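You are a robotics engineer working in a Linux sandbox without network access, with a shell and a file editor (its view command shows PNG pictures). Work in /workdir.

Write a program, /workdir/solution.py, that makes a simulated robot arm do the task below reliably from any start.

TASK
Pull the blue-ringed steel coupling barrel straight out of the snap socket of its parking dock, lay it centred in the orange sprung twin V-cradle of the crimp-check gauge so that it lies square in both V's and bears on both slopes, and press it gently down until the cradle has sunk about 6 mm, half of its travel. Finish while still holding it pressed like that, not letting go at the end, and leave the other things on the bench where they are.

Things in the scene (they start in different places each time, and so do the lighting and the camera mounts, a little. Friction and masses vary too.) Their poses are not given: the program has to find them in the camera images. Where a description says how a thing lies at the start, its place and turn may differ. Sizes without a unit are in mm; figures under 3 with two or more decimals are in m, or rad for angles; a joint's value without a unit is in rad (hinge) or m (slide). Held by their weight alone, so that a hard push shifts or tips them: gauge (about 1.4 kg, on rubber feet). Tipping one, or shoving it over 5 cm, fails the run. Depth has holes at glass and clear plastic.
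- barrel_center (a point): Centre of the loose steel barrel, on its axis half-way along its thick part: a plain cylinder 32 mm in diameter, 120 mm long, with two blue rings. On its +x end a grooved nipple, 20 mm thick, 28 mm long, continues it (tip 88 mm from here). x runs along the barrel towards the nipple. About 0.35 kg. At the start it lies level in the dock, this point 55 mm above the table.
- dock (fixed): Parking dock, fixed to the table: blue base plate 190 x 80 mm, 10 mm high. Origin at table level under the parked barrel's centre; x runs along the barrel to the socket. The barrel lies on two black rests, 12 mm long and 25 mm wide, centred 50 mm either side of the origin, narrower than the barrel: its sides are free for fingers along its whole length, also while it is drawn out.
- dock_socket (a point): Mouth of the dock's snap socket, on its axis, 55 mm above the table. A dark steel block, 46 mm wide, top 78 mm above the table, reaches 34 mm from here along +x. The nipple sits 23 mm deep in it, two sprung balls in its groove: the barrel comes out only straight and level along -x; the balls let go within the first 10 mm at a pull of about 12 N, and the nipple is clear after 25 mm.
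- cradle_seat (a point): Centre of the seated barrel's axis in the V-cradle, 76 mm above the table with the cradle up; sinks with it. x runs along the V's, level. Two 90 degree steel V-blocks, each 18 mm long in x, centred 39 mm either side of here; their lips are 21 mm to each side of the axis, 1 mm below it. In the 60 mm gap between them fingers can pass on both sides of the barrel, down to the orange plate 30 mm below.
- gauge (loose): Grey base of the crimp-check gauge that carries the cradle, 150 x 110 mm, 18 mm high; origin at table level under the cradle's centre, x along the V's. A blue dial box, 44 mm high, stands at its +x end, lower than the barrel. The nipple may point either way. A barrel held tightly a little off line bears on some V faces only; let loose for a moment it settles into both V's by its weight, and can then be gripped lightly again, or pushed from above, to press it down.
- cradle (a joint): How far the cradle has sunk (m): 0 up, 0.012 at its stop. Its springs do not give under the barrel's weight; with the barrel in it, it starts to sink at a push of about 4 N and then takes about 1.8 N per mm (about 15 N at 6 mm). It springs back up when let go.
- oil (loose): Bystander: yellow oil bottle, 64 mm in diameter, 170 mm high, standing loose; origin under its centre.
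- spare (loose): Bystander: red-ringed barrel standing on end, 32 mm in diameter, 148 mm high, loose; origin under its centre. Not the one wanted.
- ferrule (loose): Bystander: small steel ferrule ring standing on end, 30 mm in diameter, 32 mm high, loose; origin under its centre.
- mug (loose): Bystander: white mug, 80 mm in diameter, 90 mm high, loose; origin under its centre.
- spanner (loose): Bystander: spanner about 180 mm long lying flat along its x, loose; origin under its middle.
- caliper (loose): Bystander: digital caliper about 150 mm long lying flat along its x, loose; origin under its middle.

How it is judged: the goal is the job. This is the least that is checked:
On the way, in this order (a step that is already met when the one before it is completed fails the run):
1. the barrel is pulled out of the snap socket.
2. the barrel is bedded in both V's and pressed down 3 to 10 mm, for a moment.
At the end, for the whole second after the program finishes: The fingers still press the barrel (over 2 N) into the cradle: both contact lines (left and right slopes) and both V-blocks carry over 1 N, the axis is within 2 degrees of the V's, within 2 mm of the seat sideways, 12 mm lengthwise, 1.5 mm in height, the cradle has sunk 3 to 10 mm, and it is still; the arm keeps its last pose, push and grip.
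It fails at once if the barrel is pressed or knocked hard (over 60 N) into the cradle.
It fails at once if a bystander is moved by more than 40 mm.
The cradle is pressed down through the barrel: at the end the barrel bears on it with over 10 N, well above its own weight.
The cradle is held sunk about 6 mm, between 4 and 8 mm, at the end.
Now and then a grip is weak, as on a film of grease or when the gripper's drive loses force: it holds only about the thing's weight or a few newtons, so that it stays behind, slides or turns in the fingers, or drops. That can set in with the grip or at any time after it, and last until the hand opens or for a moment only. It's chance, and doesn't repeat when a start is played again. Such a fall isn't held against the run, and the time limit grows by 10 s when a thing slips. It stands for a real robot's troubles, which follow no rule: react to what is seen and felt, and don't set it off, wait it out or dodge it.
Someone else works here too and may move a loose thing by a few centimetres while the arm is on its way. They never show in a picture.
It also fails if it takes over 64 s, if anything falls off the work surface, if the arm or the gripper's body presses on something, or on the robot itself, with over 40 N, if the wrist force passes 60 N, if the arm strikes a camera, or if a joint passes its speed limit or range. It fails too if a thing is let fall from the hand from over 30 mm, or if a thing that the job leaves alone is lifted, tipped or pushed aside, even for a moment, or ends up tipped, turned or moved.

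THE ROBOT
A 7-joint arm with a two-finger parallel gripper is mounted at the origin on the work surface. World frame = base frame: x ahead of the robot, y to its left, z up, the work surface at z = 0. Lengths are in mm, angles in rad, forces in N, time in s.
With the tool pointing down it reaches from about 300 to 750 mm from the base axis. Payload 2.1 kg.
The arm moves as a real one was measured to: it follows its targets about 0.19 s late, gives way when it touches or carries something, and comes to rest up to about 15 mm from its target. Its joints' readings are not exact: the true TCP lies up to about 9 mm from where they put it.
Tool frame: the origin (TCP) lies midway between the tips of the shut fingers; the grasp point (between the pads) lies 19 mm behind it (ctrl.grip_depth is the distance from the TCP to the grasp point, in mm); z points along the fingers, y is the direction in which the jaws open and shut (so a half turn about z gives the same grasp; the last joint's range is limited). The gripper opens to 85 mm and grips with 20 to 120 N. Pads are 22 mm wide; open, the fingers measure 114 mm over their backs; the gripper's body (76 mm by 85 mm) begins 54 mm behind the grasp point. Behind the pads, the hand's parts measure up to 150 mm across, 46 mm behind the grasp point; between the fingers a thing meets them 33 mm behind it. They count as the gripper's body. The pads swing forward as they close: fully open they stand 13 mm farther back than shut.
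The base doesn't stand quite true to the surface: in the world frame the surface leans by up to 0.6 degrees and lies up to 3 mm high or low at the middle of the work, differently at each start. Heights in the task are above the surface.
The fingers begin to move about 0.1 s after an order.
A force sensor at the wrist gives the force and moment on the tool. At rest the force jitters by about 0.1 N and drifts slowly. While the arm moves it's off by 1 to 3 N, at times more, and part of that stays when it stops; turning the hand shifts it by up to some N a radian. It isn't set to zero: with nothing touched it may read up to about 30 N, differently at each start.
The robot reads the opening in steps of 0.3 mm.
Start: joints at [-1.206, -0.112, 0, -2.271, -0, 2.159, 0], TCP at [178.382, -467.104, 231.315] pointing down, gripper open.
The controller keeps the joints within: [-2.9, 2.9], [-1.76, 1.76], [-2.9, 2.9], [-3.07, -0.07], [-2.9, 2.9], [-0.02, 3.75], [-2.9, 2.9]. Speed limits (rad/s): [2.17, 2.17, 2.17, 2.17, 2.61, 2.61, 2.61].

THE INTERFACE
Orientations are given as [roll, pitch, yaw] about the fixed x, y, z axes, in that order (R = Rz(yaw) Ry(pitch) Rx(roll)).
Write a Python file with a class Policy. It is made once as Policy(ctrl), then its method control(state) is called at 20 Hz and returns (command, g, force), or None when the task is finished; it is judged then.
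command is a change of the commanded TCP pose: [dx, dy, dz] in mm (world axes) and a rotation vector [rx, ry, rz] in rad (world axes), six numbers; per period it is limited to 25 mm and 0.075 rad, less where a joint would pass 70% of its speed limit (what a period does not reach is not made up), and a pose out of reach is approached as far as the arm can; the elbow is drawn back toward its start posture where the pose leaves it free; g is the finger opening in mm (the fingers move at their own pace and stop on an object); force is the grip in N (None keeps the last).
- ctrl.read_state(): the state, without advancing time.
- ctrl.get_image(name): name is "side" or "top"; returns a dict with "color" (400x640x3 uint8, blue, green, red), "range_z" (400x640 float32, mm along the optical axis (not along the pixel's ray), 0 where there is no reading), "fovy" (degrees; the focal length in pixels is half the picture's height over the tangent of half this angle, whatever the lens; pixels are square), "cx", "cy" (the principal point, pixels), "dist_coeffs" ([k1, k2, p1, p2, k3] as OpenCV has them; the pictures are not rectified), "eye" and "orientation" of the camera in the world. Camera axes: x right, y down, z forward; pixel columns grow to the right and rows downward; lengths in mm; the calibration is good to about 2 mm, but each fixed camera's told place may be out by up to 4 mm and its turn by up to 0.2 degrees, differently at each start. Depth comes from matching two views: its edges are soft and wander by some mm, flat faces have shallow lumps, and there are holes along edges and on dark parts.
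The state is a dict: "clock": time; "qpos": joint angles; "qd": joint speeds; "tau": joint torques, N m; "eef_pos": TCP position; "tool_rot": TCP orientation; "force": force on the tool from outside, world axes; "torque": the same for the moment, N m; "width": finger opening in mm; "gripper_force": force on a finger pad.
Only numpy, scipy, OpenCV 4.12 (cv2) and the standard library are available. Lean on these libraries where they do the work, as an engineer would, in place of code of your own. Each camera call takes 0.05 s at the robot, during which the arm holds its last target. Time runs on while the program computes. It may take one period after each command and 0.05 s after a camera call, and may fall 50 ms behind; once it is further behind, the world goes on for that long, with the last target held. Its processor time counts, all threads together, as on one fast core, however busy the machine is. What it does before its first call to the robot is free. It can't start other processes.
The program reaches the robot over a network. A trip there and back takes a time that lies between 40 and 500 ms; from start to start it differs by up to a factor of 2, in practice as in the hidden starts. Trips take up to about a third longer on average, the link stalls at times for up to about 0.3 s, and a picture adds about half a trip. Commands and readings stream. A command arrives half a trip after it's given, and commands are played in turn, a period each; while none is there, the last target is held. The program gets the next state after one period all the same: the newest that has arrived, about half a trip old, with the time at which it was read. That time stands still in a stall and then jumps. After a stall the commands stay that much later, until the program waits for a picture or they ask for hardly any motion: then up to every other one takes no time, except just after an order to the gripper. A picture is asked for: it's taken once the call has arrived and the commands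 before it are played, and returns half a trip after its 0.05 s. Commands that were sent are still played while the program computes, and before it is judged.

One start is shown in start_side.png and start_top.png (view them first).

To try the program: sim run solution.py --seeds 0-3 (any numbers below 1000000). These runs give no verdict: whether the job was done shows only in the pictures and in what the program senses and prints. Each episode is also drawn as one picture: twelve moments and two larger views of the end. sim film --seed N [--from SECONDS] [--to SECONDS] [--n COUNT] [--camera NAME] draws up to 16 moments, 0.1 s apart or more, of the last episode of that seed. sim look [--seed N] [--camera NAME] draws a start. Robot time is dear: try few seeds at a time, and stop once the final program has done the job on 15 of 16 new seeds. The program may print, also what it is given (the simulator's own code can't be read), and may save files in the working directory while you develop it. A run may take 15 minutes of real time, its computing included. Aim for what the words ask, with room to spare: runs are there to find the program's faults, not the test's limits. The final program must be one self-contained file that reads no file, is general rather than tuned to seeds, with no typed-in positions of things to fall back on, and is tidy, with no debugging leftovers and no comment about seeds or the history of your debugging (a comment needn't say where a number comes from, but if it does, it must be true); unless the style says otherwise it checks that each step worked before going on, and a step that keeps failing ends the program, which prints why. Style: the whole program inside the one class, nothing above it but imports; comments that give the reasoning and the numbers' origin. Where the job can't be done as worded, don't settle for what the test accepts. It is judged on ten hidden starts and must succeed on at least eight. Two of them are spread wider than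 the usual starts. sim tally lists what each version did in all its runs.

View /workdir/start_side.png

View /workdir/start_top.png

```bash
cd /workdir; ls -la; sim --help; sim run --help; sim film --help; sim look --help; nproc; python3 -c "import cv2,scipy,numpy;print(cv2.__version__,scipy.__version__,numpy.__version__)"; python3 -c "import matplotlib"
```

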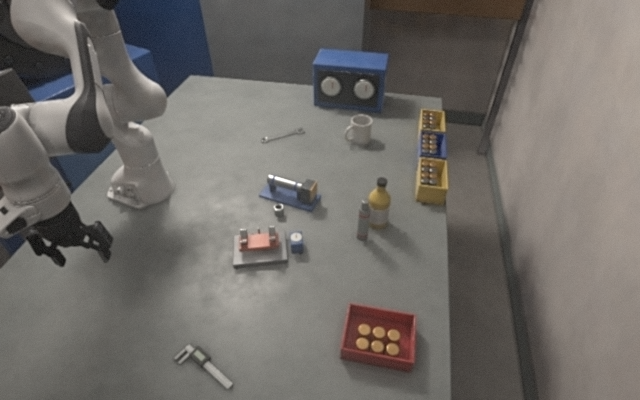

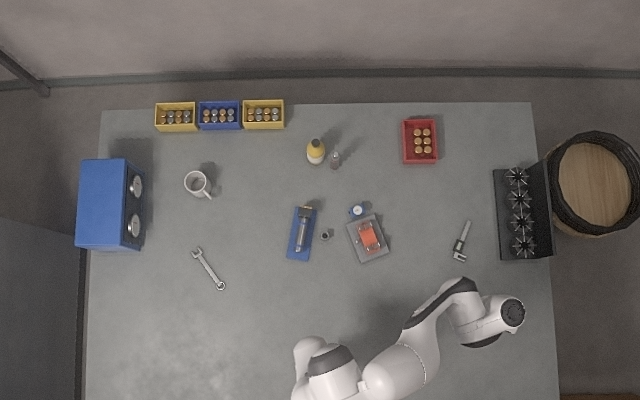

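```text
total 656
drwxr-xr-x  3 agent agent   4096 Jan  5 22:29 .
drwxr-xr-x 23 root  root    4096 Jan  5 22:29 ..
drwxr-xr-x  2 agent agent   4096 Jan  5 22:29 pics
-rw-r--r--  1 agent agent 330868 Jan  1  1970 start_side.png
-rw-r--r--  1 agent agent 327100 Jan  1  1970 start_top.png
usage: sim [-h] {run,look,film,tally} ...

positional arguments:
  {run,look,film,tally}

options:
  -h, --help            show this help message and exit
usage: sim run [-h] [--seeds SEEDS] [--film] program

positional arguments:
  program

options:
  -h, --help     show this help message and exit
  --seeds SEEDS
  --film
usage: sim film [-h] [--seed SEED] [--from START] [--to STOP] [--n N]
                [--camera CAMERA]

options:
  -h, --help       show this help message and exit
  --seed SEED
  --from START
  --to STOP
  --n N
  --camera CAMERA
usage: sim look [-h] [--seed SEED] [--camera CAMERA]

options:
  -h, --help       show this help message and exit
  --seed SEED
  --camera CAMERA
4
4.12.0 1.16.1 2.3.5
Traceback (most recent call last):
  File "<string>", line 1, in <module>
    import matplotlib
ModuleNotFoundError: No module named 'matplotlib'
```

```bash
cd /workdir; mkdir -p data dev; cat > dev/grab.py <<'E'
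import numpy as np, pickle, time, os
class Policy:
    def __init__(s,ctrl):
        s.c=ctrl
    def control(s,st):
        d={'st':st,'top':[],'side':[]}
        for i in range(4):
            for n in('top','side'):
                d[n].append(s.c.get_image(n))
                print(n,s.c.read_state()['clock'])
        k='%08d'%int(abs(d['top'][0]['eye'][0]*1e4))
        pickle.dump(d,open('/workdir/data/g_%s.pkl'%k,'wb'))
        print(k,st,[a for a in dir(s.c) if a[0]!='_'], s.c.grip_depth)
        for n in('top','side'): print({a:b for a,b in d[n][0].items() if a not in('color','range_z')})
        return None
E
sim run dev/grab.py --seeds 0-5; ls data pics; sim look --seed 7
```

```text
seed 0: ran (2.58 s)
  peaks (forces smoothed over 0.04 s; joint_speed as a share of its limit): {'wrist_N': 0.04, 'joint_speed': 0.0}
  printed:
    top 0.1167
    side 0.2667
    top 0.4583
    side 0.625
    top 0.775
    side 0.9333
    top 1.0833
    side 1.2417
    02341679 {'clock': 0.0, 'qpos': array([-1.20602113e+00, -1.11711565e-01,  4.11445356e-05, -2.27423853e+00,
           -8.49342373e-08,  2.15907867e+00,  4.04607790e-05]), 'qd': array([-3.04026373e-03, -1.02494428e-03, -2.23412466e-03,  7.34637824e-05,
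            1.63155923e-03,  4.82212630e-03,  3.10710628e-04]), 'tau': array([ -0.05314124, -26.31858398,  -0.16777061,  22.90919964,
             0.57767054,   2.57765871,   0.08067916]), 'eef_pos': array([ 177.860333  , -465.71247124,  229.8040961 ]), 'tool_rot': array([ 3.14158786,  0.0034483 , -1.20602067]), 'force': array([ 3.2443716 ,  5.96734656, -9.97818783]), 'torque': array([ 0.1879668 , -0.01473302,  0.05047964]), 'gripper_force': 0.0, 'width': 85.412} ['MotionError', 'get_image', 'grip_depth', 'read_state'] 18.700000000000003
    {'fovy': 44.201891642263234, 'cx': 321.6501836513256, 'cy': 199.09958972993803, 'dist_coeffs': array([-0.11691321,  0.        ,  0.        ,  0.        ,  0.        ]), 'eye': array([ 234.16791933,  -28.73308761, 1773.89961126]), 'orientation': array([-2.93059028,  0.0076325 , -1.58860347])}
    {'fovy': 54.52746164002308, 'cx': 317.36048873959567, 'cy': 196.73781214498092, 'dist_coeffs': array([-0.05860875,  0.        ,  0.        ,  0.        ,  0.        ]), 'eye': array([ 785.32725791, -852.08609758,  828.6298109 ]), 'orientation': array([-2.29386427, -0.00928319,  0.22684454])}
seed 1: ran (2.75 s)
  peaks (forces smoothed over 0.04 s; joint_speed as a share of its limit): {'wrist_N': 0.09, 'joint_speed': 0.0}
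  printed:
    top 0.1333
    side 0.3167
    top 0.5083
    side 0.6833
    top 0.8667
    side 1.05
    top 1.2333
    side 1.4083
    02337000 {'clock': 0.0, 'qpos': array([-1.20599537e+00, -1.11692103e-01,  4.95669017e-06, -2.27426860e+00,
            7.13939311e-06,  2.15914627e+00, -1.09656444e-05]), 'qd': array([-0.00264669, -0.00034487,  0.00335281,  0.00230445,  0.00199215,
            0.00212371,  0.0012687 ]), 'tau': array([  0.20766535, -26.3839944 ,   0.11742482,  22.88927319,
             0.58244345,   2.57301878,   0.07978761]), 'eef_pos': array([ 177.8586936 , -465.71753804,  229.78669687]), 'tool_rot': array([-3.14158724,  0.00343022, -1.20598345]), 'force': array([ 0.81450229, -5.88016526, -2.57817267]), 'torque': array([ 0.01425164, -0.00958583,  0.00974513]), 'gripper_force': 0.0, 'width': 85.412} ['MotionError', 'get_image', 'grip_depth', 'read_state'] 18.700000000000003
    {'fovy': 44.201891642263234, 'cx': 321.6501836513256, 'cy': 199.09958972993803, 'dist_coeffs': array([-0.11691321,  0.        ,  0.        ,  0.        ,  0.        ]), 'eye': array([ 233.70003042,   -8.05793184, 1796.77772579]), 'orientation': array([-2.93397117,  0.00741926, -1.60423882])}
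    {'fovy': 54.52746164002308, 'cx': 317.36048873959567, 'cy': 196.73781214498092, 'dist_coeffs': array([-0.05860875,  0.        ,  0.        ,  0.        ,  0.        ]), 'eye': array([ 791.68765253, -832.46112871,  843.52612259]), 'orientation': array([-2.30940269,  0.02886938,  0.20356761])}
seed 2: ran (2.76 s)
  peaks (forces smoothed over 0.04 s; joint_speed as a share of its limit): {'wrist_N': 0.06, 'joint_speed': 0.0}
  printed:
    top 0.1417
    side 0.325
    top 0.5083
    side 0.6917
    top 0.8667
    side 1.05
    top 1.2333
    side 1.4083
    02253425 {'clock': 0.0, 'qpos': array([-1.20596057e+00, -1.11685952e-01,  2.15933431e-05, -2.27424011e+00,
           -2.09100505e-05,  2.15916801e+00,  6.42602380e-06]), 'qd': array([ 0.00214084,  0.00100777,  0.00207193, -0.00295387,  0.00139507,
            0.00156338,  0.00050842]), 'tau': array([ -0.1144386 , -26.303288  ,  -0.23864528,  22.91414112,
             0.57853867,   2.57925248,   0.07634758]), 'eef_pos': array([ 177.88387554, -465.72677757,  229.79839383]), 'tool_rot': array([ 3.14157287,  0.00338614, -1.20593394]), 'force': array([-0.24497229, -2.08341018, -8.61392639]), 'torque': array([ 0.05159088, -0.12550746,  0.02755201]), 'gripper_force': 0.0, 'width': 85.412} ['MotionError', 'get_image', 'grip_depth', 'read_state'] 18.700000000000003
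    {'fovy': 44.201891642263234, 'cx': 321.6501836513256, 'cy': 199.09958972993803, 'dist_coeffs': array([-0.11691321,  0.        ,  0.        ,  0.        ,  0.        ]), 'eye': array([ 225.34259401,   -3.594648  , 1795.80994643]), 'orientation': array([-2.9259289 ,  0.0039587 , -1.63479218])}
    {'fovy': 54.52746164002308, 'cx': 317.36048873959567, 'cy': 196.73781214498092, 'dist_coeffs': array([-0.05860875,  0.        ,  0.        ,  0.        ,  0.        ]), 'eye': array([ 778.8996364 , -836.21299337,  860.26524734]), 'orientation': array([-2.33390125, -0.01355493,  0.21935192])}
seed 3: ran (2.39 s)
  peaks (forces smoothed over 0.04 s; joint_speed as a share of its limit): {'wrist_N': 0.07, 'joint_speed': 0.0}
  printed:
    top 0.1083
    side 0.25
    top 0.3833
    side 0.525
    top 0.6667
    side 0.7917
    top 0.925
    side 1.0583
    02239418 {'clock': 0.0, 'qpos': array([-1.20596633e+00, -1.11703079e-01, -2.58354576e-06, -2.27425457e+00,
            4.20664588e-05,  2.15913166e+00,  1.45169281e-05]), 'qd': array([ 4.91106330e-04,  1.92952843e-03, -2.74820819e-04, -1.20110585e-03,
            8.68528185e-06, -2.31088104e-03,  2.10827254e-04]), 'tau': array([ -0.26821482, -26.46732977,  -0.40947141,  22.85026366,
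             0.5744011 ,   2.56777795,   0.08227113]), 'eef_pos': array([ 177.87590145, -465.7141902 ,  229.79723249]), 'tool_rot': array([-3.1415575 ,  0.00341983, -1.20600676]), 'force': array([2.87478748, 0.12059905, 0.52660324]), 'torque': array([-0.00490429, -0.04094608,  0.01815204]), 'gripper_force': 0.0, 'width': 85.412} ['MotionError', 'get_image', 'grip_depth', 'read_state'] 18.700000000000003
    {'fovy': 44.201891642263234, 'cx': 321.6501836513256, 'cy': 199.09958972993803, 'dist_coeffs': array([-0.11691321,  0.        ,  0.        ,  0.        ,  0.        ]), 'eye': array([ 223.94180914,  -13.22270257, 1792.36964888]), 'orientation': array([-2.93815668,  0.00497083, -1.5478326 ])}
    {'fovy': 54.52746164002308, 'cx': 317.36048873959567, 'cy': 196.73781214498092, 'dist_coeffs': array([-0.05860875,  0.        ,  0.        ,  0.        ,  0.        ]), 'eye': array([ 756.54813528, -827.9091117 ,  827.38922523]), 'orientation': array([-2.30857797, -0.01676718,  0.22515881])}
seed 4: ran (2.71 s)
  peaks (forces smoothed over 0.04 s; joint_speed as a share of its limit): {'wrist_N': 0.06, 'joint_speed': 0.0}
  printed:
    top 0.1417
    side 0.3167
    top 0.4917
    side 0.6667
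    top 0.8417
    side 1.0167
    top 1.1917
    side 1.3667
    02300542 {'clock': 0.0, 'qpos': array([-1.20598906e+00, -1.11694618e-01,  1.43238673e-05, -2.27423071e+00,
            1.26528720e-05,  2.15913012e+00, -4.16734224e-05]), 'qd': array([-0.00087689, -0.00136891, -0.00144123,  0.00049027,  0.00103197,
           -0.0009465 , -0.00010812]), 'tau': array([  0.16292724, -26.44112251,   0.06161548,  22.8676318 ,
             0.57666855,   2.57310728,   0.07439621]), 'eef_pos': array([ 177.87105506, -465.72553365,  229.80365982]), 'tool_rot': array([-3.14158361,  0.00340598, -1.20594018]), 'force': array([-7.30457609, -0.7311622 , -2.14042003]), 'torque': array([-0.02823779,  0.19494797,  0.06791007]), 'gripper_force': 0.0, 'width': 85.412} ['MotionError', 'get_image', 'grip_depth', 'read_state'] 18.700000000000003
    {'fovy': 44.201891642263234, 'cx': 321.6501836513256, 'cy': 199.09958972993803, 'dist_coeffs': array([-0.11691321,  0.        ,  0.        ,  0.        ,  0.        ]), 'eye': array([ 230.05423956,  -18.67816251, 1803.30466628]), 'orientation': array([-2.93083188, -0.00552874, -1.5067467 ])}
    {'fovy': 54.52746164002308, 'cx': 317.36048873959567, 'cy': 196.73781214498092, 'dist_coeffs': array([-0.05860875,  0.        ,  0.        ,  0.        ,  0.        ]), 'eye': array([ 805.48670144, -857.85783737,  862.56125356]), 'orientation': array([-2.30311894,  0.0040415 ,  0.26887129])}
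seed 5: ran (2.89 s)
  peaks (forces smoothed over 0.04 s; joint_speed as a share of its limit): {'wrist_N': 0.06, 'joint_speed': 0.0}
  printed:
    top 0.15
    side 0.3417
    top 0.5583
    side 0.7417
    top 0.95
    side 1.15
    top 1.35
    side 1.5417
    02280735 {'clock': 0.0, 'qpos': array([-1.20598371e+00, -1.11709220e-01,  7.53472014e-06, -2.27427873e+00,
            1.75005630e-05,  2.15910006e+00, -4.95771346e-05]), 'qd': array([-0.00140486, -0.00356467,  0.0012634 , -0.00108872,  0.00120546,
           -0.00414833, -0.00164797]), 'tau': array([ -0.08157082, -26.25171798,  -0.20130213,  22.92795113,
             0.57691898,   2.58283373,   0.08255465]), 'eef_pos': array([ 177.86153781, -465.69982789,  229.78662775]), 'tool_rot': array([-3.1415788 ,  0.00346946, -1.20593636]), 'force': array([ 1.25389855, -6.97817785, -1.40480894]), 'torque': array([-0.47285882, -0.04114626, -0.2036315 ]), 'gripper_force': 0.0, 'width': 85.412} ['MotionError', 'get_image', 'grip_depth', 'read_state'] 18.700000000000003
    {'fovy': 44.201891642263234, 'cx': 321.6501836513256, 'cy': 199.09958972993803, 'dist_coeffs': array([-0.11691321,  0.        ,  0.        ,  0.        ,  0.        ]), 'eye': array([ 228.07355072,  -11.88452033, 1784.48214777]), 'orientation': array([-2.9336826 ,  0.0114858 , -1.64500033])}
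    {'fovy': 54.52746164002308, 'cx': 317.36048873959567, 'cy': 196.73781214498092, 'dist_coeffs': array([-0.05860875,  0.        ,  0.        ,  0.        ,  0.        ]), 'eye': array([ 768.97795318, -843.29979492,  841.14425714]), 'orientation': array([-2.29293157,  0.01706303,  0.19874752])}
6 run
data:
g_02239418.pkl
g_02253425.pkl
g_02280735.pkl
g_02300542.pkl
g_02337000.pkl
g_02341679.pkl

pics:
picture: /workdir/pics/look_1.png
```

```bash
cd /workdir; cd data; mv g_02341679.pkl s0.pkl; mv g_02337000.pkl s1.pkl; mv g_02253425.pkl s2.pkl; mv g_02239418.pkl s3.pkl; mv g_02300542.pkl s4.pkl; mv g_02280735.pkl s5.pkl; cd ..
cat > dev/v1.py <<'E'
import pickle,numpy as np,cv2
D=[pickle.load(open(f'data/s{i}.pkl','rb')) for i in range(6)]
for n in('top','side'):
    cv2.imwrite(f'pics/all_{n}.png',np.vstack([np.hstack([D[r*2+c][n][0]['color'] for c in range(2)]) for r in range(3)]))
d=D[0]
rows=[]
for n,(x,y) in(('top',(270,185)),('side',(215,165))):
    w,h=130,110
    c=np.mean([i['color'] for i in d[n]],0).astype(np.uint8)[y:y+h,x:x+w]
    z=d[n][0]['range_z'][y:y+h,x:x+w]
    Z=np.array([i['range_z'][y:y+h,x:x+w] for i in d[n]]); ok=(Z>0).all(0)
    print(n,np.median(Z.std(0)[ok]), np.array([i['color'] for i in d[n]]).std(0).mean(), [i['eye'] for i in d[n]])
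    yy,xx=np.mgrid[:h,:w];A=np.c_[xx[ok],yy[ok],np.ones(ok.sum())];b=1/z[ok];m=np.ones(len(b),bool)
    for _ in range(10):
        p=np.linalg.lstsq(A[m],b[m],rcond=None)[0];r=b-A@p;m=abs(r)<2*r[m].std()
    hh=1/(p[0]*xx+p[1]*yy+p[2])-z
    v=cv2.applyColorMap(np.clip((hh+10)*(2.5 if n=='top' else 1.8),0,255).astype(np.uint8),cv2.COLORMAP_TURBO);v[z==0]=0
    rows.append(np.hstack([cv2.resize(c,None,fx=6,fy=6,interpolation=cv2.INTER_CUBIC),cv2.resize(v,None,fx=6,fy=6,interpolation=0)]))
cv2.imwrite('pics/z.png',np.vstack(rows))
E
python3 dev/v1.py
```

View /workdir/pics/all_top.png

View /workdir/pics/all_side.png

View /workdir/pics/z.png

```text
top 3.4820938 1.7163392634012258 [array([ 234.16791933,  -28.73308761, 1773.89961126]), array([ 234.16791933,  -28.73308761, 1773.89961126]), array([ 234.16791933,  -28.73308761, 1773.89961126]), array([ 234.16791933,  -28.73308761, 1773.89961126])]
side 1.8997086 1.8625594356594763 [array([ 785.32725791, -852.08609758,  828.6298109 ]), array([ 785.32725791, -852.08609758,  828.6298109 ]), array([ 785.32725791, -852.08609758,  828.6298109 ]), array([ 785.32725791, -852.08609758,  828.6298109 ])]
```

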